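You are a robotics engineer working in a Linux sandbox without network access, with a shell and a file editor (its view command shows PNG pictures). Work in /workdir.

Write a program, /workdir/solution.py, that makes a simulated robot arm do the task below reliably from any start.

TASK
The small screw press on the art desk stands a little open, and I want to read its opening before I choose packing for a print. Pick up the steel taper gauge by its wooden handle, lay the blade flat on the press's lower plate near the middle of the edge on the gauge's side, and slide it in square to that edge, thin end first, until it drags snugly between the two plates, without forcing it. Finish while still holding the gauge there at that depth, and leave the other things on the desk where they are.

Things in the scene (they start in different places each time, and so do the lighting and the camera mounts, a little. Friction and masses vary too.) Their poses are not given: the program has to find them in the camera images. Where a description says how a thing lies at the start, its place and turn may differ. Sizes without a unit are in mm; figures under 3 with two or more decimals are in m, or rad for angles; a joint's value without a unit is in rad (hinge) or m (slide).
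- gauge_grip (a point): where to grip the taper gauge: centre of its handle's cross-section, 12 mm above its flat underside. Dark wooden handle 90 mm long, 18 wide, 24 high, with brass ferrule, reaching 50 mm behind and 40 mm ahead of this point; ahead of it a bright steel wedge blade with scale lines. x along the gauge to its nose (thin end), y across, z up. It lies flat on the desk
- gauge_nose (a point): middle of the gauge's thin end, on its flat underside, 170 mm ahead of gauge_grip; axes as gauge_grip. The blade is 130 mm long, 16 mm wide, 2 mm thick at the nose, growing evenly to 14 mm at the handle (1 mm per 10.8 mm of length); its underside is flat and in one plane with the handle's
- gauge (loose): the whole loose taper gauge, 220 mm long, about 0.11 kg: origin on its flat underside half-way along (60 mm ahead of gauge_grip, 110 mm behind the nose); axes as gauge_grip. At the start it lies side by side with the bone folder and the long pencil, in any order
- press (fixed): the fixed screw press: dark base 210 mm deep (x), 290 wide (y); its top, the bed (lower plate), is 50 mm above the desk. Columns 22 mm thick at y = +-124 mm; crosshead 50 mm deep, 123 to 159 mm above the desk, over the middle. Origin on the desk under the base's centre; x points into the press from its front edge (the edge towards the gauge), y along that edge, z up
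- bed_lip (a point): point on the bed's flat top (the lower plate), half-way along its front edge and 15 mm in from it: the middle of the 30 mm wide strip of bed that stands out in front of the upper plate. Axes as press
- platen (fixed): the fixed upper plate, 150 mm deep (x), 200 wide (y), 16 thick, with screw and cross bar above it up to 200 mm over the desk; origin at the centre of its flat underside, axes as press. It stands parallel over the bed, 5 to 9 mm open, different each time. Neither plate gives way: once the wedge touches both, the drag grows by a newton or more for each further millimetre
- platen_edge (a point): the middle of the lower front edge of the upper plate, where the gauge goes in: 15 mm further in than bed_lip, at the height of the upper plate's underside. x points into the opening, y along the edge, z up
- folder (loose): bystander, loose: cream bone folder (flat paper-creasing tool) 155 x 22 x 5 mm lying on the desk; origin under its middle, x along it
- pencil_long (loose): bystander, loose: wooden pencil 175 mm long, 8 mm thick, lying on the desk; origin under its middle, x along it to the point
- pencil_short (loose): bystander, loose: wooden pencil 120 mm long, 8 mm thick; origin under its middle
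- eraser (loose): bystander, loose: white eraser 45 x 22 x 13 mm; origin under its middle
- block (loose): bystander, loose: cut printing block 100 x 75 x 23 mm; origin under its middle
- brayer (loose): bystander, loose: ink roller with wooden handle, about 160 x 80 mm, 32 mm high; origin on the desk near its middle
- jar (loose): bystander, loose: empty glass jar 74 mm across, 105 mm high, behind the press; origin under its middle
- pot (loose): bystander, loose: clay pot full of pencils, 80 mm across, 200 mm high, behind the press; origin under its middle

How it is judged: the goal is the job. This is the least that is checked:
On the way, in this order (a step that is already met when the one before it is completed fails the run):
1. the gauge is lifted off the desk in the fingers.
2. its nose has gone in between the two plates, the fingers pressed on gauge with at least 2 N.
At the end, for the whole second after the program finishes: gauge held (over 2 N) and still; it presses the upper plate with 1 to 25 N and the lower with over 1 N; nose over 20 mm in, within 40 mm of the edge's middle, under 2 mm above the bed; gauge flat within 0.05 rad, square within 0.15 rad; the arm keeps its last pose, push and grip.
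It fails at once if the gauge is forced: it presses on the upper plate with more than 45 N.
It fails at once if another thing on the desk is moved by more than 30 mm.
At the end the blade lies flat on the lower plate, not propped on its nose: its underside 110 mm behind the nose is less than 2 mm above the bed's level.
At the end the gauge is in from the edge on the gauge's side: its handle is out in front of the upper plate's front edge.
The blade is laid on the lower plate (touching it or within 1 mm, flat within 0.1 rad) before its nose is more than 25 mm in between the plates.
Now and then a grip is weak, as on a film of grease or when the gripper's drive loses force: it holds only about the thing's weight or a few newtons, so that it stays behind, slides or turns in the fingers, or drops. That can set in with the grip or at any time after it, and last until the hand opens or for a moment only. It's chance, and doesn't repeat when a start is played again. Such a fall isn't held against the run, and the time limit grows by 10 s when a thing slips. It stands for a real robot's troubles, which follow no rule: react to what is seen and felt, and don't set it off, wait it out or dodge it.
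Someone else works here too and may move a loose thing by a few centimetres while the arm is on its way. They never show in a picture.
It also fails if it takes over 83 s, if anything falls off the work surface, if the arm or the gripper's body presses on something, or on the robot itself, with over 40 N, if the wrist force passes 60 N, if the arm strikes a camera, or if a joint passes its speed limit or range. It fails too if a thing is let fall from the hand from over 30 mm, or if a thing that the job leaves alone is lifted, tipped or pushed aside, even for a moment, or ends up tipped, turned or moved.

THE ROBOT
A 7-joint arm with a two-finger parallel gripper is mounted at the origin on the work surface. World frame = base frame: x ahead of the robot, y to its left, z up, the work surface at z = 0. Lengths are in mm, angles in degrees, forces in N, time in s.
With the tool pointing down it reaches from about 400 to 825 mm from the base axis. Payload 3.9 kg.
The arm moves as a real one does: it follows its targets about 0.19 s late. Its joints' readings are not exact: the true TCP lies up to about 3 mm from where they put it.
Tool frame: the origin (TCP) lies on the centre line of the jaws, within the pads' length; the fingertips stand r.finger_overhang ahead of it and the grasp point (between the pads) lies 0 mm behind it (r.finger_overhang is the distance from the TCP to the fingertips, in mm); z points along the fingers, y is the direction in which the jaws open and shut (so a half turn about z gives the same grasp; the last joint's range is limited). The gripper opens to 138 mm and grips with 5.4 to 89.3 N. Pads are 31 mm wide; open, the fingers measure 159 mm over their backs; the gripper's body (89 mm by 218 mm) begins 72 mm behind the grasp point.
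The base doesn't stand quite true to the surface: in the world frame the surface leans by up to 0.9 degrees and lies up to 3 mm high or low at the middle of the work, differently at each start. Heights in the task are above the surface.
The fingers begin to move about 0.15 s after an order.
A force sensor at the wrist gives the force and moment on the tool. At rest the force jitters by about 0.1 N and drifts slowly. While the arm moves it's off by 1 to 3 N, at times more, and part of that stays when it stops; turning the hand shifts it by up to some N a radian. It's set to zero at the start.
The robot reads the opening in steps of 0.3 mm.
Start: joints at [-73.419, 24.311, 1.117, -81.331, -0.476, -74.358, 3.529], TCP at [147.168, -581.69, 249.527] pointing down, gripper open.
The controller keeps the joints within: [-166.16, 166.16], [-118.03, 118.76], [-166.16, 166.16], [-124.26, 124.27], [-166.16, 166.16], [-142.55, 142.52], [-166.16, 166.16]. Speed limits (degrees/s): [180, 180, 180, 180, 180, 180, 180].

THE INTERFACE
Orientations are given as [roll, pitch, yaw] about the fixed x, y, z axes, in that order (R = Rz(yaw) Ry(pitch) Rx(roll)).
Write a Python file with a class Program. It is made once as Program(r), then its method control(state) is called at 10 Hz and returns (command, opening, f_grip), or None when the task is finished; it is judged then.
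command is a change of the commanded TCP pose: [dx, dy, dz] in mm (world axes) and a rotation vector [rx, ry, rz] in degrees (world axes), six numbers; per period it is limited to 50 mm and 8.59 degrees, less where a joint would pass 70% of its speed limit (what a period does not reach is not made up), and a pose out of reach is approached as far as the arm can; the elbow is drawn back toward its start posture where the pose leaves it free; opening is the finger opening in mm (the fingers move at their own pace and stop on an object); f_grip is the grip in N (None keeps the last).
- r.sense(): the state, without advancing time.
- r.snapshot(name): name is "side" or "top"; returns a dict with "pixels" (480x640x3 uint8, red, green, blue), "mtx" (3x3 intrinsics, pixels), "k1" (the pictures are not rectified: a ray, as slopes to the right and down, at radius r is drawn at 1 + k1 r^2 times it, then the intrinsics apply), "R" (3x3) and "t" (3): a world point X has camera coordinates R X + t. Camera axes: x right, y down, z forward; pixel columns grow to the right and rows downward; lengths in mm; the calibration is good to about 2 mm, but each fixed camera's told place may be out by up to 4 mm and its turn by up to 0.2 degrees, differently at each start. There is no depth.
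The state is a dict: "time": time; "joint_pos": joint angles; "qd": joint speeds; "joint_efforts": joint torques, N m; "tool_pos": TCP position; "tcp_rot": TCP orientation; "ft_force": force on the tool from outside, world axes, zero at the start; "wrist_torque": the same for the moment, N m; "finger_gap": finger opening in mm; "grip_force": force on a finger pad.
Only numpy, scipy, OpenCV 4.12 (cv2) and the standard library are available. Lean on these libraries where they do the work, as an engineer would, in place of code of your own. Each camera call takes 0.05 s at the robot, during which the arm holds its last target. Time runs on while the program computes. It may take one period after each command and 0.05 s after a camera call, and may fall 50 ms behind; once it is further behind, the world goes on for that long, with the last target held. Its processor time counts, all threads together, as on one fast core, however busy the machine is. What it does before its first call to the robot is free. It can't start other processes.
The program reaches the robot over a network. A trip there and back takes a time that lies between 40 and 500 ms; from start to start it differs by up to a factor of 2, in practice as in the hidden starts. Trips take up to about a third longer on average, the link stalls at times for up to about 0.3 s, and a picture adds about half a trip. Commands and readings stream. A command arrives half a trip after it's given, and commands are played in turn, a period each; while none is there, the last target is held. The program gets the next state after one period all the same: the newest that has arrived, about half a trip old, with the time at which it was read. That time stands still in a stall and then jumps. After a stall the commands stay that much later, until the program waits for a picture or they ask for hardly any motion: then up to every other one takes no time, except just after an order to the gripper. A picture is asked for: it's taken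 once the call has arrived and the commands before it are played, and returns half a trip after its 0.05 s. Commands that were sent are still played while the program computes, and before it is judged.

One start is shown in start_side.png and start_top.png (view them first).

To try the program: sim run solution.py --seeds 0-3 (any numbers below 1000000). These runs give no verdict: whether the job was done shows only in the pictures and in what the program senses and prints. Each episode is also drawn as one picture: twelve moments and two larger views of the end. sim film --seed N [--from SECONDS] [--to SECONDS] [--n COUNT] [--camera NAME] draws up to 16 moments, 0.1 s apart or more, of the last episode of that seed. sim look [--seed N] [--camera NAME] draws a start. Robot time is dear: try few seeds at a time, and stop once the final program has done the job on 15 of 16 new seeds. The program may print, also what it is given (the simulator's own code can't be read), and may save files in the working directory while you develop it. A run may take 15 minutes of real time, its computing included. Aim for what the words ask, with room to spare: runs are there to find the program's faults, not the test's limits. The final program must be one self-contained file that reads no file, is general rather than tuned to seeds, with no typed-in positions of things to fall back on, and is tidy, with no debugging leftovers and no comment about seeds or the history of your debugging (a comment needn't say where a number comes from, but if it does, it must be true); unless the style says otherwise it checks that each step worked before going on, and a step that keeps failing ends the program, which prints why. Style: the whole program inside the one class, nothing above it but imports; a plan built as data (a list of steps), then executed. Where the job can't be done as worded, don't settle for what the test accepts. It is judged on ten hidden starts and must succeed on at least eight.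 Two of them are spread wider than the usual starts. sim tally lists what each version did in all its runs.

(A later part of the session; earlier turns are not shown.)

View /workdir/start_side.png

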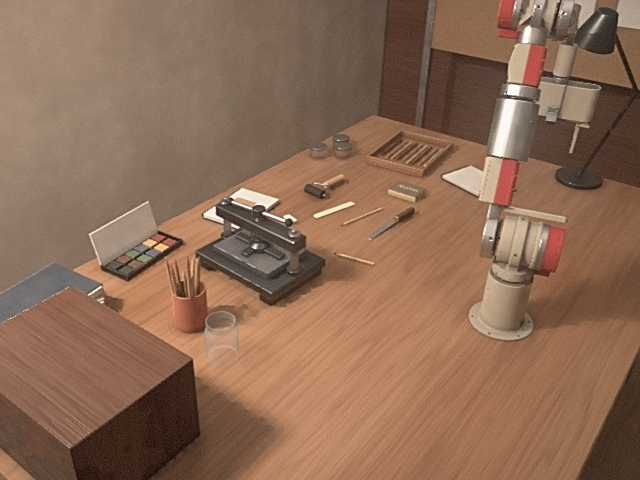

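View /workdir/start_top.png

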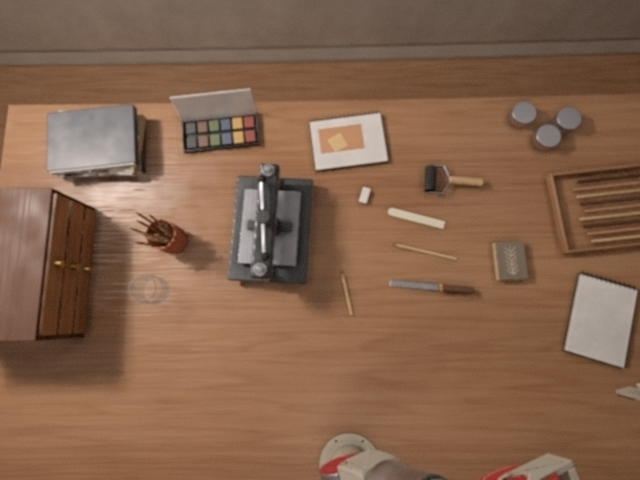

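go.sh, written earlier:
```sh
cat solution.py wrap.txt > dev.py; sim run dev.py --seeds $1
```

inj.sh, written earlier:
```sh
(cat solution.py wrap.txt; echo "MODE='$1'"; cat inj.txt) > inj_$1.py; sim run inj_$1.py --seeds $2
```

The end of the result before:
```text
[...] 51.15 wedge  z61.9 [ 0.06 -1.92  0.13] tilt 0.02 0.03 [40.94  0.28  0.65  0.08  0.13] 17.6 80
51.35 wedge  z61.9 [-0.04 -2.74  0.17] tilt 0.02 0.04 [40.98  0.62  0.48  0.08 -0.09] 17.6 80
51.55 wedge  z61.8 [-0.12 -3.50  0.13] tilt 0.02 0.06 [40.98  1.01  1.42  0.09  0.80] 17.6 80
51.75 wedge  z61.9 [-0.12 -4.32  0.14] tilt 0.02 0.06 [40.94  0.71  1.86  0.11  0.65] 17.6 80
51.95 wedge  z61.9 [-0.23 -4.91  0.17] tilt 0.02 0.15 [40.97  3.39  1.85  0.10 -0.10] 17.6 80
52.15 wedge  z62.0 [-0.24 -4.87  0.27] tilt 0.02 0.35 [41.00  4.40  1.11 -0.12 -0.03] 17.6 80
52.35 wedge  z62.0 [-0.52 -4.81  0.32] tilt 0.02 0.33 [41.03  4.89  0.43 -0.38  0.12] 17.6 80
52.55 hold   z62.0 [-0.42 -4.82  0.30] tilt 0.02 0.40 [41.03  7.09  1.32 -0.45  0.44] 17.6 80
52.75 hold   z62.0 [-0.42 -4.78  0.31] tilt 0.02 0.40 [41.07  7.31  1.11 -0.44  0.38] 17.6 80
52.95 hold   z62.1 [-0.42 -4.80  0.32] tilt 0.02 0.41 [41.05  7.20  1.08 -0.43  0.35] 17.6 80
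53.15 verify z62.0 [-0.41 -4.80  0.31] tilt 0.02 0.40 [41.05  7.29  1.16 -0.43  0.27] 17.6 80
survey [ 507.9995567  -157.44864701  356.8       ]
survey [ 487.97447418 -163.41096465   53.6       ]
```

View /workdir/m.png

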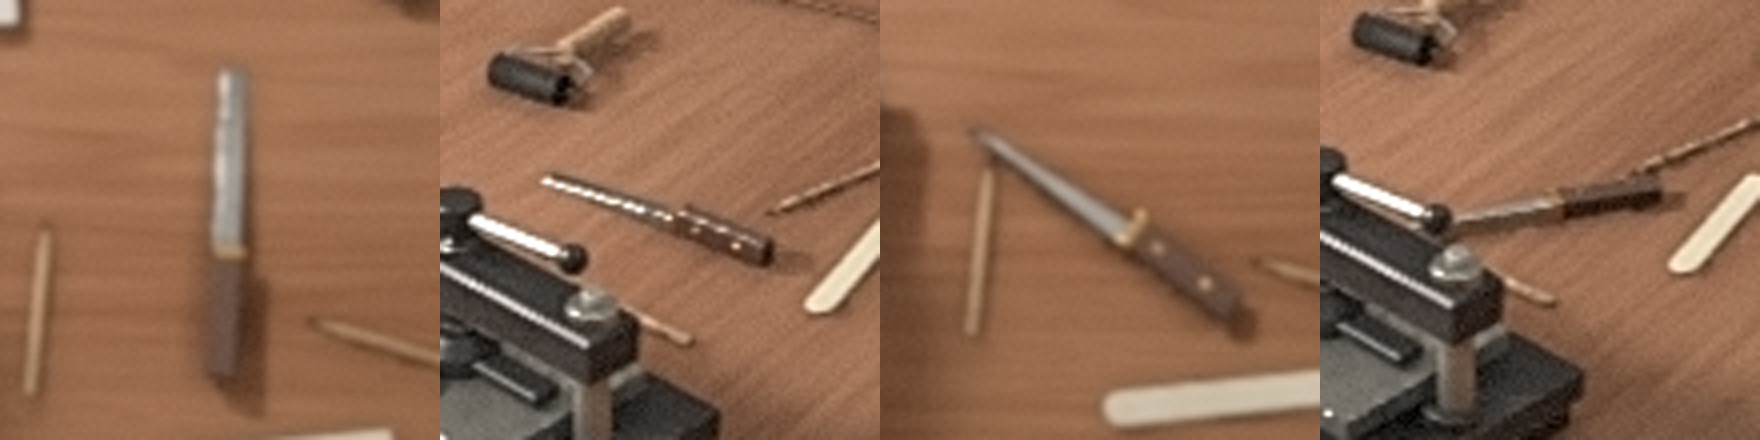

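```bash
cd /workdir; python3 - <<'E'
import pickle,glob,numpy as np
from scipy.optimize import least_squares
D=[]
for f in glob.glob('log/[0-9]*.pkl'):
    log,_=pickle.load(open(f,'rb'))
    D+=[(np.hypot(*l['tool_pos'][:2]),l['tool_pos'][2],l['joint_pos'][3],abs(l['joint_pos']).tolist()) for l in log[::5] if abs(l['tcp_rot'][1])<.5]
r,z,q=np.array([d[:3] for d in D]).T
print('joint max',np.max([d[3] for d in D],0).round(),'r',r.min(),r.max())
f=lambda p:(np.hypot(r,z+p[0])-np.sqrt(p[1]**2+p[2]**2+2*p[1]*p[2]*np.cos(np.radians(q+p[3]))))
s=least_squares(f,[100,420,400,0]);p=s.x;print(p,np.std(s.fun))
for qq in(-124.2,-122,-5):
  d=np.sqrt(p[1]**2+p[2]**2+2*p[1]*p[2]*np.cos(np.radians(qq+p[3])))
  print(qq,[round(np.sqrt(d*d-(zz+p[0])**2)) for zz in(11,60,85,130,240)])
E
```

```text
joint max [ 74.  42.  25. 121.  16.  75. 115.] r 417.9724739812433 654.7632355452463
[105.2301178  454.90719285 454.8624847    1.05863079] 6.41349029731255
-124.2 [417, 400, 389, 364, 262]
-122 [433, 417, 406, 382, 286]
-5 [902, 894, 889, 878, 841]
```

```bash
cd /workdir; python3 - <<'E'
from ed import *
block("    def press_pose","    def depth",'''    def press_pose(self, nose_x, leeway, dip=0.0):
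        """The hand pose that holds the nose above the bed's level, at this x of the press.

        It is on the press's centre line, unless the way in from there passes too near the
        robot's base: then it is as little to the side as will do, within the leeway.
        """
        asides = np.array(sorted(np.linspace(-leeway, leeway, 21), key=abs))
        xs = np.linspace(nose_x - 16, self.DEEPEST - self.PLATEN_EDGE, 8) - self.nose_reach
        ways = self.place(self.press, self.lattice(xs, asides, [0])).reshape(len(xs), -1, 3)
        nearest = np.minimum(np.linalg.norm(ways, axis=-1).min(axis=0), self.INNER_REACH)
        spot = self.place(self.press, [(nose_x - self.nose_reach, asides[nearest.argmax()], 0)])[0, 0]
        z = self.desk_z + self.BED_HEIGHT + self.ABOVE_BED + self.grip_height
        return np.r_[spot[:2], z, self.insert_yaw, self.grip_tilt + self.facing * dip]

    def stand_off_pose(self):
        return self.press_pose(-self.BED_EDGE - self.STAND_OFF, leeway=70)

''')
import ed
ed.s=ed.s.replace("goal = self.press_pose(-self.BED_EDGE - self.STAND_OFF)","goal = self.stand_off_pose()")
rep("self.press_pose(-self.PLATEN_EDGE - 14, self.PROBE_TILT)","self.press_pose(-self.PLATEN_EDGE - 14, leeway=25, dip=self.PROBE_TILT)")
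rep('''    TRAVEL_HEIGHT,''','''    INNER_REACH = 412.0   # how near the base the elbow lets the hand come, with a margin
    TRAVEL_HEIGHT,''')
block("    def move(self","    def settle",'''    def move(self, goal, speed=180, carrying=False):
        """A move eased at both ends, straight unless too near the base; speed is the mean speed."""
        start, span = self.target, goal - self.target
        seconds = max(np.linalg.norm(span[:3]) / speed, abs(span[3]) / 52)
        keep_out = min(self.INNER_REACH, np.hypot(*start[:2]), np.hypot(*goal[:2]))
        for share in np.linspace(0, 1, int(seconds / self.PERIOD) + 4)[1:]:
            pose = start + span * share ** 2 * (3 - 2 * share)
            pose[:2] *= max(1, keep_out / np.hypot(*pose[:2]))
            yield self.steer(pose)
            if carrying:
                self.check_grip()

''')
rep("np.maximum(420 - np.hypot(*poses[:, :2].T), 0) / 5)","np.maximum(self.INNER_REACH + 25 - np.hypot(*poses[:, :2].T), 0) / 5)")
rep("drag < 2 * self.SNUG_DRAG","drag < 2.3 * self.SNUG_DRAG")
rep('''        self.require(closed, "the fingers do not close on the handle", self.Lost)
''','''        self.require(closed, f"the fingers stop {self.state['finger_gap']:.0f} mm apart; "
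                     "the gauge may be lying on its side", self.Lost)
''')
E
sh go.sh 200-207
```

```text
seed 200: ran (55.33 s, 0.71 s of it while the program computed)
  peaks (forces smoothed over 0.04 s; joint_speed as a share of its limit): {'wrist_N': 40.53, 'joint_speed': 0.28}
  printed:
    14.6 s, lift: the grip is only 15.5 N
    The gauge is snug, 61 mm in: roughly 7.6 mm open.
    526_158 gauge [ 589. -387.   89.] press yaw 81 desk 3.5 gh 10.5
    survey@0.0 hover@1.1 confirm@6.8 trk(0.76,1.0) trk(0.87,0.0) straddle@7.8 feel desk@10.1 grasp@12.1 lift@12.8 set_down@14.6 release@21.0 feel desk@21.7 grasp@22.1 lift@22.8 top(1.00@-2,lvl 1.00) side(0.63@4,lvl 0.63) carry@25.4 sight@28.4 top(0.94@2,lvl 0.94) side(0.68@0,lvl 0.68) reach 159.0 feel bed@29.4 early -1.3 pitch 0.01 lay@35.6 seat@42.3 wedge@42.3 hold@53.1 verify@53.7
    end depth,drag,Fz,M,lat 60.66 4.27 -0.89 -0.36 -0.08 max drag 4.4 Fz range -1.3 4.9 first contact at depth -7 tilt cmd -0.03 meas 0.05
seed 201: ran (45.48 s, 0.51 s of it while the program computed)
  peaks (forces smoothed over 0.04 s; joint_speed as a share of its limit): {'wrist_N': 12.37, 'joint_speed': 0.3}
  printed:
    The gauge is snug, 45 mm in: roughly 6.2 mm open.
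    549_238 gauge [ 405. -406.   90.] press yaw 92 desk -7.1 gh 10.9
    survey@0.0 hover@1.1 confirm@6.6 trk(0.62,2.0) trk(0.84,0.0) straddle@7.7 feel desk@10.0 grasp@14.1 lift@14.8 top(1.00@-4,lvl 1.00) side(0.54@-2,lvl 0.54) carry@17.5 sight@20.9 top(1.00@6,lvl 0.99) side(0.59@-4,lvl 0.59) reach 155.0 feel bed@22.0 early 4.5 pitch -0.01 lay@26.3 seat@33.2 wedge@33.2 hold@43.2 verify@43.8
    end depth,drag,Fz,M,lat 45.22 5.86 7.63 -0.33 -0.12 max drag 6.0 Fz range -1.0 9.6 first contact at depth -8 tilt cmd 0.02 meas 0.69
seed 202: ran (86.98 s, 1.23 s of it while the program computed)
  peaks (forces smoothed over 0.04 s; joint_speed as a share of its limit): {'wrist_N': 13.18, 'joint_speed': 0.27}
  printed:
    17.4 s, lift: the fingers are empty
    37.1 s, lift: the fingers are empty
    561_221 gauge [ 616. -283.   98.] press yaw 95 desk -3.3 gh 11.0
    survey@0.0 hover@1.3 confirm@7.6 trk(0.69,0.0) trk(0.88,0.0) straddle@8.8 feel desk@11.1 grasp@14.7 lift@15.4 survey@20.8 hover@22.0 confirm@27.1 trk(0.72,0.0) trk(0.88,0.0) straddle@28.3 feel desk@30.6 grasp@34.2 lift@34.9 survey@40.5 hover@41.7 confirm@46.9 trk(0.73,0.0) trk(0.88,0.0) straddle@48.1 feel desk@50.4 grasp@54.0 lift@54.7 top(1.00@-4,lvl 1.00) side(0.78@0,lvl 0.78) carry@57.6 sight@59.8 top(1.00@-4,lvl 1.00) side(0.61@-4,lvl 0.61) reach 156.5 feel bed@61.0 early 1.0 pitch 0.00 lay@66.2 seat@73.2 wedge@73.2
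    end depth,drag,Fz,M,lat 51.61 0.52 0.58 -0.11 -0.01 max drag 2.6 Fz range -0.9 6.7 first contact at depth -6 tilt cmd 0.00 meas 0.06
    The gauge is snug, 62 mm in: roughly 7.7 mm open.
    561_221 gauge [ 616. -283.   98.] press yaw 95 desk -3.3 gh 11.0
    survey@0.0 hover@1.3 confirm@7.6 trk(0.69,0.0) trk(0.88,0.0) straddle@8.8 feel desk@11.1 grasp@14.7 lift@15.4 survey@20.8 hover@22.0 confirm@27.1 trk(0.72,0.0) trk(0.88,0.0) straddle@28.3 feel desk@30.6 grasp@34.2 lift@34.9 survey@40.5 hover@41.7 confirm@46.9 trk(0.73,0.0) trk(0.88,0.0) straddle@48.1 feel desk@50.4 grasp@54.0 lift@54.7 top(1.00@-4,lvl 1.00) side(0.78@0,lvl 0.78) carry@57.6 sight@59.8 top(1.00@-4,lvl 1.00) side(0.61@-4,lvl 0.61) reach 156.5 feel bed@61.0 early 1.0 pitch 0.00 lay@66.2 seat@73.2 wedge@73.2 hold@84.7 verify@85.2
    end depth,drag,Fz,M,lat 62.01 5.05 0.62 -0.47 -0.38 max drag 5.4 Fz range -0.9 6.7 first contact at depth -6 tilt cmd 0.00 meas 0.33
seed 203: ran (69.23 s, 0.7 s of it while the program computed)
  peaks (forces smoothed over 0.04 s; joint_speed as a share of its limit): {'wrist_N': 15.72, 'joint_speed': 0.37}; upsets: ['gauge was moved 23 mm at 2.5 s']
  printed:
    6.6 s, confirm: the gauge is not seen where it was
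    38.1 s, feel bed: the nose did not find the bed
    50.2 s, grasp: the grip is only 17.7 N
    52.9 s, grasp: the grip is only 6.7 N
    67.8 s, feel bed: the gauge has slipped in the fingers
    Giving up on step 'feel bed': there is no time to try again
    563_142 gauge [ 531. -193.   72.] press yaw 82 desk 3.9 gh 15.5
    survey@0.0 hover@0.7 confirm@6.0 trk(0.22,13.9) trk(0.82,3.0) stand_aside@6.6 survey@9.0 hover@9.8 confirm@14.5 trk(0.24,26.2) trk(0.92,0.0) straddle@15.3 feel desk@17.6 grasp@19.4 lift@20.1 top(0.68@2,lvl 0.68) side(0.26@-2,lvl 0.26) carry@22.3 sight@27.6 top(1.00@-4,lvl 1.00) side(0.88@-4,lvl 0.88) reach 166.0 feel bed@28.4 withdraw@38.1 set_down@40.7 release@45.7 feel desk@46.4 grasp@48.2 release@50.2 grasp@50.9 release@52.9 grasp@53.6 lift@54.3 top(1.00@4,lvl 1.00) side(0.68@-4,lvl 0.68) carry@56.6 sight@58.3 top(1.00@10,lvl 0.99) side(0.75@-4,lvl 0.75) reach 166.0 feel bed@59.0 withdraw@67.8
seed 204: ran (37.82 s, 0.25 s of it while the program computed)
  peaks (forces smoothed over 0.04 s; joint_speed as a share of its limit): {'wrist_N': 10.28, 'joint_speed': 0.37}
  printed:
    The gauge is snug, 40 mm in: roughly 5.7 mm open.
    574_238 gauge [ 520. -274.   77.] press yaw 82 desk 0.1 gh 10.9
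    survey@0.0 hover@0.7 confirm@6.3 trk(0.73,0.0) trk(0.95,0.0) straddle@7.0 feel desk@9.3 grasp@11.9 lift@12.6 top(1.00@18,lvl 0.99) side(0.70@0,lvl 0.70) carry@14.9 sight@17.1 top(1.00@10,lvl 1.00) side(0.73@0,lvl 0.73) reach 159.0 feel bed@17.8 early 1.7 pitch 0.00 lay@22.6 seat@29.3 wedge@29.3 hold@35.6 verify@36.2
    end depth,drag,Fz,M,lat 39.72 4.51 1.47 -0.18 0.69 max drag 4.5 Fz range -2.0 3.9 first contact at depth -5 tilt cmd 0.07 meas 0.20
seed 205: ran (51.38 s, 0.47 s of it while the program computed)
  peaks (forces smoothed over 0.04 s; joint_speed as a share of its limit): {'wrist_N': 15.42, 'joint_speed': 0.42}; upsets: ['gauge was moved 21 mm at 2.3 s']
  printed:
    6.7 s, confirm: the gauge is not seen where it was
    The gauge is snug, 56 mm in: roughly 7.2 mm open.
    567_209 gauge [ 400. -218.  295.] press yaw 81 desk -1.0 gh 11.2
    survey@0.0 hover@0.7 confirm@6.0 trk(0.21,12.0) trk(0.36,4.2) stand_aside@6.7 survey@9.0 hover@9.8 confirm@14.2 trk(0.27,11.0) trk(0.84,0.0) straddle@14.9 feel desk@17.2 grasp@20.0 lift@20.7 top(0.51@-4,lvl 0.51) side(0.00@-4,lvl 0.00) carry@23.0 sight@27.0 top(1.00@-4,lvl 1.00) side(0.77@0,lvl 0.77) reach 172.0 feel bed@27.8 early 0.4 pitch 0.09 lay@32.8 seat@39.5 wedge@39.5 hold@49.2 verify@49.8
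    end depth,drag,Fz,M,lat 56.09 5.73 3.07 0.34 -0.14 max drag 5.9 Fz range -0.7 3.8 first contact at depth -8 tilt cmd 0.04 meas 0.23
seed 206: ran (59.63 s, 0.37 s of it while the program computed)
  peaks (forces smoothed over 0.04 s; joint_speed as a share of its limit): {'wrist_N': 13.62, 'joint_speed': 0.32}; upsets: ['gauge was moved 22 mm at 3.2 s']
  printed:
    8.1 s, confirm: the gauge is not seen where it was
    The gauge is snug, 71 mm in: roughly 8.6 mm open.
    513_178 gauge [ 577. -196.  153.] press yaw 85 desk -1.6 gh 10.9
    survey@0.0 hover@1.0 confirm@7.0 trk(0.84,8.9) trk(0.90,3.6) stand_aside@8.1 survey@10.7 hover@11.9 confirm@16.9 trk(0.77,0.0) trk(0.83,0.0) straddle@18.1 feel desk@20.4 grasp@23.5 lift@24.2 top(1.00@14,lvl 1.00) side(0.71@2,lvl 0.71) carry@27.2 sight@30.2 top(0.97@12,lvl 0.96) side(0.67@-2,lvl 0.67) reach 159.5 feel bed@31.4 early 0.5 pitch 0.09 lay@37.6 seat@44.4 wedge@44.4 hold@57.3 verify@57.9
    end depth,drag,Fz,M,lat 71.42 4.75 -1.80 -0.57 0.31 max drag 4.8 Fz range -2.1 7.4 first contact at depth -5 tilt cmd -0.17 meas -0.02
seed 207: ran (65.51 s, 0.35 s of it while the program computed)
  peaks (forces smoothed over 0.04 s; joint_speed as a share of its limit): {'wrist_N': 19.39, 'joint_speed': 0.41}; upsets: ['gauge was moved 16 mm at 3.1 s']
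  printed:
    10.7 s, straddle: a finger landed on something
    The gauge is snug, 67 mm in: roughly 8.2 mm open.
    535_154 gauge [638. -36. 271.] press yaw 92 desk 2.0 gh 10.7
    survey@0.0 hover@0.9 confirm@7.9 trk(0.50,6.0) trk(0.71,0.0) straddle@9.0 stand_aside@10.7 survey@14.0 hover@15.1 confirm@20.4 trk(0.50,7.0) trk(0.84,0.0) straddle@21.4 feel desk@23.7 grasp@26.0 lift@26.7 top(0.97@2,lvl 0.97) side(0.44@-4,lvl 0.44) carry@29.4 sight@36.2 top(1.00@26,lvl 0.98) side(0.69@-4,lvl 0.69) reach 155.0 feel bed@37.3 early 0.6 pitch 0.19 lay@43.6 seat@50.4 wedge@50.4 hold@63.2 verify@63.8
    end depth,drag,Fz,M,lat 66.69 5.49 1.86 0.55 -0.19 max drag 5.6 Fz range -0.5 4.9 first contact at depth -5 tilt cmd -0.23 meas -0.10
seed 200 drawn, picture: /workdir/pics/film_45_200.png
seed 201 drawn, picture: /workdir/pics/film_45_201.png
seed 202 drawn, picture: /workdir/pics/film_45_202.png
seed 203 drawn, picture: /workdir/pics/film_45_203.png
seed 204 drawn, picture: /workdir/pics/film_45_204.png
seed 205 drawn, picture: /workdir/pics/film_45_205.png
seed 206 drawn, picture: /workdir/pics/film_45_206.png
seed 207 drawn, picture: /workdir/pics/film_45_207.png
8 run
```

```bash
cd /workdir && cat solution.py
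```

```bash
cd /workdir && cat wrap.txt go.sh show.py ed.py inj.sh; sim tally; ls log
```

```text
from collections import Counter, deque, namedtuple

import cv2
import numpy as np
from scipy.spatial.transform import Rotation


class Program:
    """Picks up the taper gauge and slides it into the screw press until it drags snugly.

    Units are mm, degrees, N and s; moments are in N m. A flat pose is (x, y, yaw). A hand
    pose is (x, y, z, yaw, tilt), the tool pointing down but for a tilt about the jaws' axis.
    A step is a generator: it yields one command per period and raises Fault if it did not work.
    """

    Step = namedtuple("Step", "name action recovery resume")

    class Fault(Exception):
        """A step did not work; the text says why."""

    class Lost(Fault):
        """The gauge is not where it was thought to be, and has to be looked for again."""

    PERIOD, TIME_LIMIT = 0.1, 83.0
    TRIES = 4
    UP = np.array([0.0, 0.0, 1.0])

    # The gauge, along its axis from gauge_grip, and the press, from its centre.
    TAIL, HEEL, NOSE = -50.0, 40.0, 170.0
    HANDLE_WIDTH, NOSE_THICKNESS, TAPER = 18.0, 2.0, 12.0 / 130.0
    GAUGE_WEIGHT = 1.1
    BED_EDGE, PLATEN_EDGE, BED_HEIGHT = 105.0, 75.0, 50.0
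    SHALLOWEST, DEEPEST = 32.5, 75.8  # depths of the nose for openings of 5 and 9 mm

    GRIP_AHEAD = 12.0     # the pads cover gauge_grip, but lie nearer the balance point
    GRIP_FORCE = 80.0
    SENSOR_ABOVE = 177.0  # moments are reported about a point this far above the TCP
    WRIST_RANGE = 152.0   # the last joint's range, less a margin
    INNER_REACH = 412.0   # how near the base the elbow lets the hand come, with a margin
    TRAVEL_HEIGHT, HOVER_HEIGHT = 130.0, 65.0
    LIFT = 50.0           # clears everything that lies in front of the press
    ABOVE_BED = 23.0
    PROBE_TILT = 2.0      # nose down, so that it is the nose that feels for the bed
    STAND_OFF = 45.0      # from the nose to the bed's edge while the gauge is turned
    SLIDE_SPEED, SNUG_DRAG = 4.5, 3.7
    BED_LOAD = 1.2        # keeps the blade on the bed while it slides

    def __init__(self, r):
        self.r = r
        self.state, self.fresh = None, True
        self.wrenches = deque(maxlen=12)
        self.opening, self.grip_force = 46.0, self.GRIP_FORCE
        self.home = self.target = self.sent_pos = self.sent_rot = None
        self.press = self.gauge = self.inward = None
        self.seen_twice = self.droop_seen = False
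        self.views, self.bare_desk, self.clearance = {}, {}, None
        self.facing, self.insert_yaw = 1, None
        self.desk_z = self.grip_height = self.grip_tilt = self.nose_reach = None
        self.first_probe = self.flat_pose = self.drag_onset = None
        self.clear_depth = self.SHALLOWEST - 15
        self.zero = np.zeros(6)
        self.commands = self.execute(self.build_plan())

    def control(self, state):
        self.fresh = self.state is None or state["time"] > self.state["time"]
        if self.fresh:
            self.wrenches.append(np.r_[state["ft_force"], state["wrist_torque"]])
        self.state = state
        command = next(self.commands, None)
        return None if command is None else (command, self.opening, self.grip_force)

    # ------------------------------------------------------------------ plan

    def build_plan(self):
        """The steps in order, each with what to do if it fails and the step to go on from."""
        put_back = [self.set_down, self.release]
        return [
            self.Step("survey", self.survey, [], "survey"),
            self.Step("hover", self.hover, [self.stand_aside], "survey"),
            self.Step("confirm", self.confirm_gauge, [self.stand_aside], "survey"),
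            self.Step("straddle", self.straddle, [self.stand_aside], "survey"),
            self.Step("feel desk", self.feel_desk, [self.stand_aside], "survey"),
            self.Step("grasp", self.grasp, [self.release], "grasp"),
            self.Step("lift", self.lift, put_back, "feel desk"),
            self.Step("carry", self.carry, put_back, "feel desk"),
            self.Step("sight", self.sight_nose, put_back, "feel desk"),
            self.Step("feel bed", self.feel_bed, [self.withdraw] + put_back, "feel desk"),
            self.Step("lay", self.lay_blade, [self.withdraw], "sight"),
            self.Step("seat", self.check_seat, [self.withdraw], "sight"),
            self.Step("wedge", self.wedge, [self.regrip], "seat"),
            self.Step("hold", self.hold, [self.regrip], "wedge"),
            self.Step("verify", self.verify_snug, [self.withdraw], "sight"),
        ]

    def execute(self, plan):
        names = [step.name for step in plan]
        failures = Counter()
        index = 0
        while index < len(plan):
            step = plan[index]
            fault = yield from self.attempt([step.action])
            if fault is None:
                index += 1
                continue
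            print(f"{self.state['time']:.1f} s, {step.name}: {fault}")
            failures[step.name] += 1
            if failures[step.name] < self.TRIES:
                resume = step.resume
                if not isinstance(fault, self.Lost):
                    fault = yield from self.attempt(step.recovery)
                if isinstance(fault, self.Lost):
                    fault = yield from self.attempt([self.release, self.stand_aside])
                    resume = names[0]
            if fault is not None:
                print(f"Giving up on step '{step.name}': {fault}")
                return
            index = names.index(resume)
        opening = self.NOSE_THICKNESS + self.TAPER * self.depth()
        print(f"The gauge is snug, {self.depth():.0f} mm in: roughly {opening:.1f} mm open.")

    def attempt(self, actions):
        """Runs the actions in turn; returns the fault that stopped them, or None."""
        try:
            for action in actions:
                yield from action()
        except self.Fault as fault:
            return fault
        return None

    def require(self, condition, complaint, kind=Fault):
        if not condition:
            raise kind(complaint)

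    # ------------------------------------------------------------------ steps

    def survey(self):
        """Finds the press and the gauge while the arm is out of the pictures."""
        yield from self.wait(1)
        self.views = self.look()
        if self.home is None:
            self.home = np.array(self.state["tool_pos"])
            self.target = np.r_[self.home, self.state["tcp_rot"][2], 0.0]
            self.adopt_measured_pose()
        before, self.gauge = self.gauge, self.find_gauge(self.views["top"])
        self.seen_twice = before is not None and np.linalg.norm(self.gauge[:2] - before[:2]) < 4
        if self.press is None:
            self.press = self.find_press(self.views["top"])
            self.inward = self.direction(self.press[2])
        self.bare_desk = {name: self.without_gauge(view) for name, view in self.views.items()}
        self.clearance = self.map_clearance(self.bare_desk["top"])

    def hover(self):
        """Brings the open fingers over the handle."""
        spot = self.place(self.gauge, [(self.GRIP_AHEAD, 0, 0)])[0, 0, :2]
        yaw = self.choose_wrist_turns(spot)
        self.opening = self.choose_opening()
        self.nose_reach = self.NOSE - self.GRIP_AHEAD
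        yield from self.move(np.r_[spot, self.TRAVEL_HEIGHT, yaw, 0], speed=320)
        yield from self.move(np.r_[spot, self.HOVER_HEIGHT, yaw, 0])
        yield from self.arrive()

    def confirm_gauge(self):
        """Checks that nobody has moved the gauge since the survey."""
        views = self.look()
        match, shift = max(self.track_gauge(self.views[name], views[name]) for name in views)
        self.require(self.seen_twice or (match > 0.5 and shift < 1.5),
                     "the gauge is not seen where it was")
        yield from self.wait(1)

    def straddle(self):
        """Lowers the fingers on either side of the handle."""
        tips = self.r.finger_overhang
        self.zero = self.wrench(4)
        yield from self.move(self.at_height(tips + 34), speed=60)
        blocked = yield from self.creep(tips + 9, 15, lambda load: load[2] > 6)
        self.require(blocked is None, "a finger landed on something")

    def feel_desk(self):
        """Finds the desk's height with the fingertips."""
        tips = self.r.finger_overhang
        touch = yield from self.creep(tips - 14, 5, lambda load: load[2] > 3.5)
        self.require(touch is not None, "the fingertips did not find the desk")
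        self.require(touch - tips < 11, "a finger landed on something")
        self.desk_z = touch - tips
        yield from self.move(self.at_height(touch + 4))

    def grasp(self):
        closed = yield from self.close_fingers()
        self.grip_height = closed["tool_pos"][2] - self.desk_z
        self.grip_tilt = closed["tcp_rot"][1]
        self.first_probe = None

    def lift(self):
        yield from self.move(self.at_height(self.desk_z + self.grip_height + self.LIFT), speed=70)
        yield from self.settle()
        self.check_grip()
        self.check_level(self.look())

    def carry(self):
        """Backs off from the press if need be, then turns the nose towards it."""
        goal = self.stand_off_pose()
        excess = (self.target[:3] - goal[:3]) @ self.inward
        if excess > 10 and abs(goal[3] - self.target[3]) > 30:
            yield from self.move(self.target - np.r_[excess * self.inward, 0, 0], carrying=True)
        yield from self.move(goal, carrying=True)
        yield from self.arrive()

    def sight_nose(self):
        """Checks the hold, and measures how far the nose reaches beyond the fingers."""
        self.check_grip()
        views = self.look()
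        self.check_level(views)
        self.nose_reach = self.measure_nose_reach(views["top"])
        yield from self.wait(1)

    def feel_bed(self):
        """Touches the bed's lip with the nose, to find the pose in which the blade lies flat."""
        self.zero = self.wrench(4)
        over_lip = self.press_pose(-self.PLATEN_EDGE - 14, leeway=25, dip=self.PROBE_TILT)
        yield from self.move(over_lip, speed=70)
        yield from self.settle()
        self.require(self.drag() < 3, "the nose ran into the press")
        offset = self.state["tool_pos"][2] - self.target[2]
        level = self.desk_z + self.BED_HEIGHT + self.grip_height
        expected = level + self.nose_reach * np.radians(self.PROBE_TILT)
        self.zero = self.wrench(2)
        touch = yield from self.creep(expected + 7, 9, lambda load: self.pitch_moment(load) < -0.16)
        if touch is None:
            touch = yield from self.creep(expected - 14, 4, lambda load: self.pitch_moment(load) < -0.08)
        self.require(touch is not None, "the nose did not find the bed")
        self.require(touch - expected < 15, "the nose landed too high")
        self.zero = np.mean(list(self.wrenches)[-8:-2], axis=0)
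        pitch = self.facing * (self.state["tcp_rot"][1] - self.grip_tilt)
        pitch += self.estimate_pitch(touch - level - self.nose_reach * np.radians(pitch))
        height = touch - offset - self.nose_reach * np.radians(pitch)
        self.flat_pose = np.r_[over_lip[:2], height, over_lip[3], over_lip[4] - self.facing * pitch]

    def lay_blade(self):
        """Lays the blade on the lip and slides its nose in between the plates.

        A joint that has to reverse sticks, and in contact the arm does not make that up, so the
        blade is laid down with the arm already under way.
        """
        run_up = self.flat_pose - np.r_[16 * self.inward, 0, 2.5 * self.facing]
        laid = self.flat_pose + np.r_[7 * self.inward, 0, 0]
        yield from self.move(np.r_[self.target[:4], run_up[4]])
        yield from self.move(run_up, speed=30)
        yield from self.wait(3)
        for share in np.linspace(0, 1, 25)[1:]:
            yield self.steer(run_up + share * (laid - run_up))
        for _ in range(120):
            if self.depth() > self.clear_depth:
                return
            yield self.slide(10 if self.depth(self.target[:3]) < self.clear_depth else self.SLIDE_SPEED)
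            self.check_gauge_present()
            self.require(self.net_drag(3) < 3, "the nose is caught at the opening")
        raise self.Fault("the nose does not advance")

    def check_seat(self):
        """A hand that has sunk while feeling for the bed has levered the nose up."""
        yield from ()
        sunk = self.flat_pose[2] - self.target[2]
        self.require(sunk < 1.2 or not self.time_to_lay_again(), "the blade does not lie flat")

    def wedge(self):
        """Slides on, the slower the more it drags, until the blade is snug."""
        self.drag_onset, snug_for = None, 0
        for _ in range(250):
            share = self.net_drag() / self.SNUG_DRAG
            snug_for = snug_for + 1 if share > 0.8 else 0
            if snug_for >= 5:
                return
            yield self.slide(0 if snug_for else self.SLIDE_SPEED * min(1 - share, 1))
            self.watch_for_slip()
        raise self.Fault("the drag does not build up")

    def hold(self):
        """Comes to rest, still gripping and pushing."""
        yield from self.wait(6)
        self.check_grip()
        self.require(self.drag(4) > self.SNUG_DRAG / 2, "the push has faded")

    def verify_snug(self):
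        """Checks that the blade bears on both plates and is not forced against them."""
        yield from self.wait(1)
        drag, lift, moment = self.net_drag(4), self.load(4)[2], self.edge_moment()
        lever = self.BED_EDGE - self.PLATEN_EDGE if moment > 0 else self.depth()
        squeeze = 1000 * abs(moment) / lever - lift
        self.require(drag < 2.3 * self.SNUG_DRAG, f"the drag is {drag:.1f} N")
        self.require(squeeze < 20 and -5 < lift < 9, "the blade pries at the plates")

    # ------------------------------------------------------------------ recovery

    def time_to_lay_again(self):
        return self.state["time"] < self.TIME_LIMIT - 22

    def release(self):
        self.opening = min(self.choose_opening(), 42.0)
        yield from self.wait(7)

    def stand_aside(self):
        """Goes back to where the arm started, out of the cameras' way."""
        yaw = self.target[3] + self.bearing(self.home) - self.bearing(self.target)
        yield from self.move(self.at_height(self.TRAVEL_HEIGHT))
        yield from self.move(np.r_[self.home, yaw, 0], speed=320)

    def set_down(self):
        """Lays the gauge on the nearest free patch of desk, letting it swivel flat."""
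        self.gauge = self.nearest_free_pose()
        spot = self.gauge[:2] + self.GRIP_AHEAD * self.direction(self.gauge[2])[:2]
        yaw = self.target[3] + self.gauge[2] - self.heading()
        level = self.desk_z + self.grip_height
        yield from self.move(np.r_[spot, self.target[2], yaw, 0], speed=100)
        yield from self.move(self.at_height(level + 36), speed=70)
        yield from self.settle()
        self.check_gauge_present()
< truncated lines 317-570 >
...lf.gauge[2] + 180 * halves
            second = self.press[2] + 180 * (halves % 2) + 360 * turns
            wrist = max(abs(neutral + self.bearing(spot) - first),
                        abs(neutral + self.bearing(at_press) - second))
            if wrist < self.WRIST_RANGE:
                cost = abs(second - first) + 0.3 * abs(first - self.target[3])
                options.append((cost, first, second, -1 if halves % 2 else 1))
        self.require(options, "the wrist cannot turn far enough")
        _, first, self.insert_yaw, self.facing = min(options)
        return first

    def finger_room(self, poses, opening):
        """The least distance from the open fingers to anything else, for each gauge pose."""
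        across = np.outer([-1, 1], opening / 2 + np.array([0, 5, 11])).ravel()
        pads = self.lattice(self.GRIP_AHEAD + np.linspace(-16, 16, 5), across, [0])
        return self.room(self.place(poses, pads)).min(axis=1)

    def choose_opening(self):
        """The widest opening that keeps the fingers off the gauge's neighbours."""
        return max((46.0, 42.0, 38.0, 34.0), key=lambda w: min(self.finger_room(self.gauge, w)[0], 7))

    def nearest_free_pose(self):
        """The flat pose on a free patch of desk that moves the gauge, above all its nose, least."""
        heading = self.heading()
        here = np.r_[self.target[:2] - self.GRIP_AHEAD * self.direction(heading)[:2], heading]
        shifts = np.arange(-90, 91, 10)
        poses = here + self.lattice(shifts, shifts, np.arange(-40, 41, 10))
        spine = self.lattice(np.linspace(self.TAIL, self.NOSE, 23), [0], [0])
        points = self.place(poses, spine)
        travel = np.linalg.norm(points - self.place(here, spine), axis=-1)
        lack = (np.maximum(18 - self.room(points).min(axis=1), 0)
                + np.maximum(6 - self.finger_room(poses, 42), 0)
                + np.maximum(self.INNER_REACH + 25 - np.hypot(*poses[:, :2].T), 0) / 5)
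        return poses[np.argmin(30 * lack + 2 * travel[:, -1] + travel[:, 0])]

    # ------------------------------------------------------------------ pictures

    def look(self):
        views = {name: self.add_channels(self.r.snapshot(name)) for name in ("top", "side")}
        self.state = self.r.sense()
        return views

    @staticmethod
    def add_channels(view):
        """Adds log brightness and two log colour ratios, which shadows hardly change."""
        smooth = cv2.GaussianBlur(view["pixels"].astype(np.float32), (0, 0), 0.6)
        red, green, blue = cv2.split(np.log(smooth + 8))
        return dict(view, light=(red + green + blue) / 3, grey=blue - red,
                    yellow=2 * green - red - blue)

    @staticmethod
    def project(view, points):
        rays = points @ view["R"].T + view["t"]
        slopes = rays[..., :2] / rays[..., 2:]
        slopes *= 1 + view["k1"] * (slopes[..., :1] ** 2 + slopes[..., 1:] ** 2)
        return slopes * np.diag(view["mtx"])[:2] + view["mtx"][:2, 2]

    @staticmethod
    def read(image, pixels):
        return cv2.remap(image, pixels.astype(np.float32), None, cv2.INTER_LINEAR,
                         borderMode=cv2.BORDER_REPLICATE)

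    def sample(self, view, channel, points):
        return self.read(view[channel], self.project(view, points))

    def desk_grid(self, z, pitch):
        """World points in rows and columns over the desk in front of the robot."""
        xs, ys = np.arange(200.0, 950, pitch), np.arange(-750.0, 750, pitch)
        return self.lattice(xs, ys, [z]).reshape(len(xs), len(ys), 3)

    def outline_contrast(self, view, channel, poses, edges, reach=3.5):
        """Inside minus outside along an outline, given as rows of point and outward normal."""
        inside, outside = (self.sample(view, channel, self.place(poses, edges[:, :3] + s * edges[:, 3:]))
                           for s in (-reach, reach))
        return np.clip(inside - outside, -0.2, 0.7).mean(axis=1)

    def refine(self, score, pose, span):
        """Grid search, coarse to fine, for the best flat pose near the given one."""
        steps = self.lattice(*[np.linspace(-1, 1, 7)] * 3) * span
        for scale in (1, 0.4, 0.15, 0.05):
            scores = score(pose + scale * steps)
            pose = pose + scale * steps[scores.argmax()]
        return pose, scores.max()

    def blade_top(self, x):
        return self.NOSE_THICKNESS + self.TAPER * (self.NOSE - x)

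    def blade_outline(self):
        sides = [(x, 8 * s, self.blade_top(x), 0, s, 0)
                 for x in np.linspace(self.HEEL + 8, self.NOSE - 8, 12) for s in (-1, 1)]
        ends = [(x, y, self.blade_top(x), s, 0, 0)
                for x, s in ((self.HEEL, -1), (self.NOSE, 1)) for y in (-4, -2, 0, 2, 4)]
        return np.array(sides + ends)

    @staticmethod
    def plate_outline(half_x, half_y, z):
        """A plate's outline, without the parts that the crosshead hides."""
        long = [(s * half_x, y * half_y, z, s, 0, 0)
                for y in np.linspace(-0.9, 0.9, 12) for s in (-1, 1)]
        short = [(x * half_x, s * half_y, z, 0, s, 0)
                 for x in (-0.9, -0.75, -0.6, 0.6, 0.75, 0.9) for s in (-1, 1)]
        return np.array(long + short)

    def along(self, view, channel, poses, xs, y=0.0):
        """Samples on a line parallel to the gauge, at the height of its top."""
        zs = np.where(xs > self.HEEL, self.blade_top(xs), 21)
        return self.sample(view, channel, self.place(poses, np.c_[xs, 0 * xs + y, zs]))

    def blade_likeness(self, view, poses):
        """From 0 to 1: a grey strip of the blade's width and length."""
        xs = np.linspace(self.HEEL + 12, self.NOSE - 12, 5)
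        steel, left, right = (self.along(view, "grey", poses, xs, y) for y in (0, -16, 16))
        strip = np.minimum((steel - np.maximum(left, right)) / 0.35, 1)
        beyond = self.along(view, "grey", poses, np.array([self.HEEL - 11, self.NOSE + 11]))
        ends = (steel.mean(axis=1) - beyond.mean(axis=1)) / 0.35
        return np.clip([(strip.mean(axis=1) + strip.min(axis=1)) / 2, ends], 0, 1).prod(axis=0)

    def handle_likeness(self, view, pose):
        """From 0 to 1: a brass ferrule behind the blade and, counting less, dark wood behind it."""
        handle = np.linspace(self.TAIL + 12, self.HEEL - 20, 6)
        blade = np.linspace(self.HEEL + 12, self.NOSE - 12, 6)
        ferrule = np.linspace(self.HEEL - 10, self.HEEL, 6)
        wood, steel, brass = (self.along(view, "yellow", pose, xs) for xs in (handle, blade, ferrule))
        shine = (brass.max() - (wood.mean() + steel.mean()) / 2) / 0.14
        wood, left, right = (self.along(view, "light", pose, handle, y) for y in (0, -19, 19))
        dark = (np.maximum(left, right) - wood).mean() / 0.2
        return np.clip([shine, dark], 0, 1) @ [0.7, 0.3]

    def find_gauge(self, view):
        """The flat pose of gauge_grip."""
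        grid = self.desk_grid(8, 4)
        disc = cv2.getStructuringElement(cv2.MORPH_ELLIPSE, (9, 9))
        thin = cv2.morphologyEx(self.sample(view, "grey", grid), cv2.MORPH_TOPHAT, disc)
        spots = grid[(thin > 0.2) & (np.linalg.norm(grid, axis=-1) < 900)][:, :2]
        self.require(len(spots), "no steel is seen on the desk")
        middle = (self.HEEL + self.NOSE) / 2

        def blade_at(centres, yaw):
            return np.c_[centres - middle * self.direction(yaw)[:2], np.full(len(centres), yaw)]

        yaws = np.arange(0, 180, 5)
        scores = np.array([self.blade_likeness(view, blade_at(spots, yaw)) for yaw in yaws])
        outline, fits = self.blade_outline(), []
        for _ in range(3):
            turn, spot = np.unravel_index(scores.argmax(), scores.shape)
            scores[:, np.linalg.norm(spots - spots[spot], axis=1) < 30] = 0
            for yaw in (yaws[turn], yaws[turn] + 180):
                pose, _ = self.refine(lambda p: self.outline_contrast(view, "grey", p, outline),
                                      blade_at(spots[[spot]], yaw)[0], (12, 12, 6))
                fits.append((self.blade_likeness(view, pose)[0] * self.handle_likeness(view, pose), pose))
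        score, pose = max(fits, key=lambda fit: fit[0])
        self.require(score > 0.25, "the gauge is not seen on the desk")
        return pose

    def find_press(self, view):
        """The flat pose of the press, its x pointing away from the gauge."""
        grid = self.desk_grid(self.BED_HEIGHT, 5)
        grey = self.sample(view, "grey", grid)
        filled = cv2.blur((grey > np.median(grey) + 0.3).astype(np.float32), (41, 41))
        peaks = (filled == cv2.dilate(filled, np.ones((31, 31)))) & (filled > 0.7)
        centres = cv2.connectedComponentsWithStats(peaks.astype(np.uint8))[3][1:].astype(int)
        self.require(len(centres), "the press is not seen")
        bed = self.plate_outline(self.BED_EDGE, 145, self.BED_HEIGHT)
        platen = self.plate_outline(self.PLATEN_EDGE, 100, self.BED_HEIGHT + 23)

        def score(poses, reach=4):
            return (self.outline_contrast(view, "grey", poses, bed, reach)
                    + self.outline_contrast(view, "light", poses, platen, reach))

        shifts = np.arange(-36, 37, 12)
        guesses = []
        for column, row in centres:
            poses = np.r_[grid[row, column, :2], 0] + self.lattice(shifts, shifts, np.arange(0, 180, 6))
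            scores = score(poses, 10)
            guesses.append((scores.max(), poses[scores.argmax()]))
        pose, contrast = self.refine(score, max(guesses, key=lambda g: g[0])[1], (10, 10, 5))
        self.require(contrast > 0.4, "the press is not seen")
        if (pose[:2] - self.gauge[:2]) @ self.direction(pose[2])[:2] < 0:
            pose[2] += 180
        return pose

    def gauge_mask(self, view, margin):
        box = self.lattice([self.TAIL - margin, self.NOSE + margin], [-9 - margin, 9 + margin], [0, 24])
        corners = self.project(view, self.place(self.gauge, box))[0]
        mask = np.zeros(view["pixels"].shape[:2], np.uint8)
        return cv2.fillConvexPoly(mask, cv2.convexHull(np.round(corners).astype(np.int32)), 1)

    def without_gauge(self, view):
        """The view with the gauge painted out."""
        pixels = cv2.inpaint(np.ascontiguousarray(view["pixels"]), self.gauge_mask(view, 6), 2,
                             cv2.INPAINT_TELEA)
        return self.add_channels(dict(view, pixels=pixels))

    def map_clearance(self, view):
        """The distance to the nearest thing on the desk, over desk_grid(5, 2)."""
        grid = self.desk_grid(5, 2)
        desk = self.add_channels(dict(view, pixels=cv2.medianBlur(view["pixels"], 21)))
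        grey, light = (self.sample(view, c, grid) for c in ("grey", "light"))
        taken = (light > self.sample(desk, "light", grid) + 0.13) | (grey > np.median(grey) + 0.25)
        taken = cv2.morphologyEx(taken.astype(np.uint8), cv2.MORPH_OPEN, np.ones((2, 2), np.uint8))
        return 2 * cv2.distanceTransform(1 - taken, cv2.DIST_L2, 3)

    def room(self, points):
        cells = (points[..., :2] - self.desk_grid(5, 1000)[0, 0, :2]) / 2
        return self.read(self.clearance, cells[..., ::-1])

    def track_gauge(self, before, after):
        """How well the gauge's earlier picture is found again, and how many pixels away."""
        def detail(view):
            both = np.dstack([view["grey"], view["light"]])
            return np.clip(both - cv2.blur(both, (15, 15)), -0.2, 0.2)

        mask, reach = self.gauge_mask(before, 10), 20
        x, y, width, height = cv2.boundingRect(mask)
        patch = np.s_[y:y + height, x:x + width]
        padded = np.pad(detail(after), ((reach, reach), (reach, reach), (0, 0)), mode="edge")
        match = cv2.matchTemplate(padded[y:y + height + 2 * reach, x:x + width + 2 * reach],
                                  detail(before)[patch], cv2.TM_CCORR_NORMED, mask=mask[patch])
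        _, best, _, where = cv2.minMaxLoc(np.nan_to_num(match))
        return best, np.hypot(where[0] - reach, where[1] - reach)

    def blade_evidence(self, name, view, pitches):
        """For each pitch in the fingers, how clearly a new strip shows at the blade's far half."""
        xs = np.linspace(self.NOSE - 70, self.NOSE - 5, 12)
        ahead, above = xs - self.NOSE + self.nose_reach, self.blade_top(xs) - self.grip_height
        cos, sin = np.cos(np.radians(pitches))[:, None], np.sin(np.radians(pitches))[:, None]
        tcp = self.state["tool_pos"]
        points = (tcp + (ahead * cos + above * sin)[..., None] * self.direction(self.heading())
                  + (above * cos - ahead * sin)[..., None] * self.UP)
        line = self.project(view, points)
        normal = (line[:, -1] - line[:, 0])[:, None, None, ::-1] * [1, -1]
        normal /= np.linalg.norm(normal, axis=-1, keepdims=True)
        pixels = line[:, :, None] + normal * np.arange(-9, 10)[:, None]
        grey, light = (self.read(view[c] - self.bare_desk[name][c], pixels.reshape(len(line), -1, 2))
                       .reshape(pixels.shape[:3]) for c in ("grey", "light"))
        cuts = np.stack([grey, light, -light])
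        ridge = (cuts[..., 6:-6] - np.maximum(cuts[..., :-12], cuts[..., 12:])).max(axis=0)
        fingers = self.project(view, tcp + np.outer(np.arange(0, 100, 10), self.UP))
        in_sight = np.linalg.norm(line[:, :, None] - fingers, axis=-1).min(axis=-1) > 14
        return (np.clip(ridge / 0.4, 0, 1) * in_sight[..., None]).mean(axis=1).max(axis=1)

    def check_level(self, views):
        """Checks that the blade is not seen hanging down from the fingers.

        A half-hidden blade can look as if it did, so after one alarm it is left to touch.
        """
        height = self.state["tool_pos"][2] - self.desk_z - self.grip_height
        pitches = np.arange(-4, np.degrees(np.arcsin(height / self.nose_reach)) + 3, 2)
        evidence = sum(self.blade_evidence(name, view, pitches) for name, view in views.items())
        if not self.droop_seen:
            self.droop_seen = evidence.max() > evidence[pitches <= 6].max() + 0.25
            self.require(not self.droop_seen, "the gauge has turned in the fingers")

    def measure_nose_reach(self, view):
        """From the TCP to the nose as the top camera sees it; unchanged if the nose is hidden."""
        view = dict(view, new=view["grey"] - self.bare_desk["top"]["grey"])
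        tcp = self.state["tool_pos"]
        z = tcp[2] - self.grip_height + self.NOSE_THICKNESS
        tip = np.array([(0, y, z, 1, 0, 0) for y in (-4, -2, 0, 2, 4)]
                       + [(x, 8 * s, z, 0, s, 0) for x in (-6, -12, -18) for s in (-1, 1)])
        offsets = self.lattice(self.nose_reach + np.arange(-24, 24.1, 0.5), np.arange(-12, 13), [0])
        spots = self.place(np.r_[tcp[:2], self.heading()], offsets)[0, :, :2]
        poses = np.c_[spots, np.full(len(spots), self.heading())]
        contrast = self.outline_contrast(view, "new", poses, tip)
        return offsets[contrast.argmax(), 0] if contrast.max() > 0.14 else self.nose_reach
```

```text


import pickle as _pk, os as _os, time as _t
_Base = Program
class Program(_Base):
    def __init__(self, r):
        self.log=[]; self.pics=[]; self.tag=''; self.notes=[]
        super().__init__(r)
    def build_plan(self):
        def tagged(name,a):
            def g():
                self.tag=name; self.notes.append(f"{name}@{self.state['time']:.1f}"); yield from a()
            return g
        return [s._replace(action=tagged(s.name,s.action),recovery=[tagged(a.__name__,a) for a in s.recovery]) for s in super().build_plan()]
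    def look(self):
        v=super().look()
        self.pics.append((self.tag,{n:{k:c[k] for k in('pixels','mtx','k1','R','t')} for n,c in v.items()},
            {k:getattr(self,k) for k in('state','gauge','press','target','facing','grip_height','nose_reach','desk_z')}))
        return v
    def track_gauge(self,a,b):
        o=super().track_gauge(a,b); self.notes.append('trk(%.2f,%.1f)'%o); return o
    def blade_evidence(self,n,v,p):
        o=super().blade_evidence(n,v,p); self.notes.append('%s(%.2f@%d,lvl %.2f)'%(n,o.max(),p[o.argmax()],o[abs(p)<=4].max())); return o
    def measure_nose_reach(self,v):
        o=super().measure_nose_reach(v); self.notes.append('reach %.1f'%o); return o
    def estimate_pitch(self,e):
        o=super().estimate_pitch(e); self.notes.append('early %.1f pitch %.2f'%(e,o)); return o
    def control(self,s):
        c=super().control(s)
        if self.target is not None:
            ok=self.grip_height is not None and self.tag in('lay','feel bed','wedge','level','hold','verify','ease_out','regrip')
            self.log.append(dict(s,tag=self.tag,target=self.target.copy(),load=self.load(1),facing=self.facing,
               x=(self.depth(),self.drag(1),self.load(1)[2],self.edge_moment(),self.load(1)[:3]@np.cross(self.UP,self.inward)) if ok else None))
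        if c is None or (s['time']>81.5 and not getattr(self,'dumped',0)):
            self.dumped=1
            name='%d_%d'%tuple(self.press[:2]) if self.press is not None else 'none'
            _pk.dump((self.log,self.pics),open(f'/workdir/log/{name}.pkl','wb'))
            print(name,'gauge',np.round(self.gauge),'press yaw %.0f'%self.press[2],'desk %.1f gh %.1f'%(self.desk_z or 0,self.grip_height or 0)); print(' '.join(self.notes))
            X=np.array([l['x'] for l in self.log if l['x'] and l['tag']!='feel bed'])
            if len(X): print('end depth,drag,Fz,M,lat'," ".join("%.2f"%v for v in X[-5:].mean(0)),'max drag %.1f'%X[:,1].max(),'Fz range %.1f %.1f'%(X[:,2].min(),X[:,2].max()),'first contact at depth',next((round(x[0]) for i,x in enumerate(X) if i>30 and X[i-2:i+1,2].mean()>.7),None),'tilt cmd %.2f meas %.2f'%(self.facing*self.target[4],self.facing*s['tcp_rot'][1]))
        return c
cat solution.py wrap.txt > dev.py; sim run dev.py --seeds $1
import pickle,sys,numpy as np,cv2
np.set_printoptions(precision=2,suppress=True,linewidth=200,floatmode='fixed')
log,pics=pickle.load(open(f'log/{sys.argv[1]}.pkl','rb'))
t0,t1=float(sys.argv[3]),float(sys.argv[4])
for l in log[::int(sys.argv[2])]:
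  if t0<=l['time']<=t1:
    print(f"{l['time']:.2f} {l['tag']:6s} z{l['tool_pos'][2]:.1f}",l['tool_pos']-l['target'][:3],f"tilt {l['facing']*l['target'][4]:.2f} {l['facing']*l['tcp_rot'][1]:.2f}",np.array(l['x']) if l['x'] else l['load'],f"{l['finger_gap']:.1f} {l['grip_force']:.0f}")
ims=[np.hstack([c['top']['pixels'][100:400,150:600,::-1],c['side']['pixels'][60:360,150:600,::-1]]) for t,c,s in pics]
if len(ims)%2: ims.append(ims[0]*0)
cv2.imwrite('m.png',np.vstack([np.hstack(ims[i:i+2]) for i in range(0,len(ims),2)]))
s=open('solution.py').read()
def rep(a,b):
    global s
    assert s.count(a)==1,a
    s=s.replace(a,b); open('solution.py','w').write(s)
def block(a,b,new):
    global s
    i=s.index(a); j=s.index(b,i); s=s[:i]+new+s[j:]; open('solution.py','w').write(s)
(cat solution.py wrap.txt; echo "MODE='$1'"; cat inj.txt) > inj_$1.py; sim run inj_$1.py --seeds $2
versions 1-3: 14 runs
version 4, dev.py: 2 runs, on seeds 1-2; peak wrist force 16 N, highest fall 0 mm, largest shift of a thing to be left alone 0 mm
version 5, dev.py: 3 runs, on seeds 1-3; peak wrist force 14 N, highest fall 0 mm, largest shift of a thing to be left alone 0 mm
version 6, dev.py: 1 runs, on seeds 1; peak wrist force 12 N, highest fall 0 mm, largest shift of a thing to be left alone 0 mm
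version 7, dev.py: 3 runs, on seeds 1-3; peak wrist force 13 N, highest fall 0 mm, largest shift of a thing to be left alone 0 mm
version 8, dev.py: 8 runs, on seeds 4-11; peak wrist force 19 N, highest fall 0 mm, largest shift of a thing to be left alone 0 mm
version 9, inj_drop.py: 1 runs, on seeds 12; peak wrist force 60 N, highest fall 46 mm, largest shift of a thing to be left alone 1 mm
version 10, inj_wedge.py: 1 runs, on seeds 13; peak wrist force 22 N, highest fall 0 mm, largest shift of a thing to be left alone 0 mm
version 11, inj_bed.py: 1 runs, on seeds 14; peak wrist force 60 N, highest fall 0 mm, largest shift of a thing to be left alone 0 mm
version 12, inj_wedge.py: 1 runs, on seeds 7; peak wrist force 15 N, highest fall 0 mm, largest shift of a thing to be left alone 0 mm
version 13, inj_bed.py: 1 runs, on seeds 14; peak wrist force 11 N, highest fall 0 mm, largest shift of a thing to be left alone 10 mm
version 14, inj_drop.py: 1 runs, on seeds 12; peak wrist force 22 N, highest fall 29 mm, largest shift of a thing to be left alone 38 mm
version 15, dev.py: 8 runs, on seeds 200-207; peak wrist force 40 N, highest fall 1 mm, largest shift of a thing to be left alone 1 mm
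The program as it stands hasn't run.
460_296.pkl
463_268.pkl
471_237.pkl
497_180.pkl
507_173.pkl
511_271.pkl
513_178.pkl
515_131.pkl
526_158.pkl
535_154.pkl
547_175.pkl
549_238.pkl
560_196.pkl
561_221.pkl
562_200.pkl
563_142.pkl
567_209.pkl
574_238.pkl
575_219.pkl
578_171.pkl
583_278.pkl
592_150.pkl
exp.pkl
```

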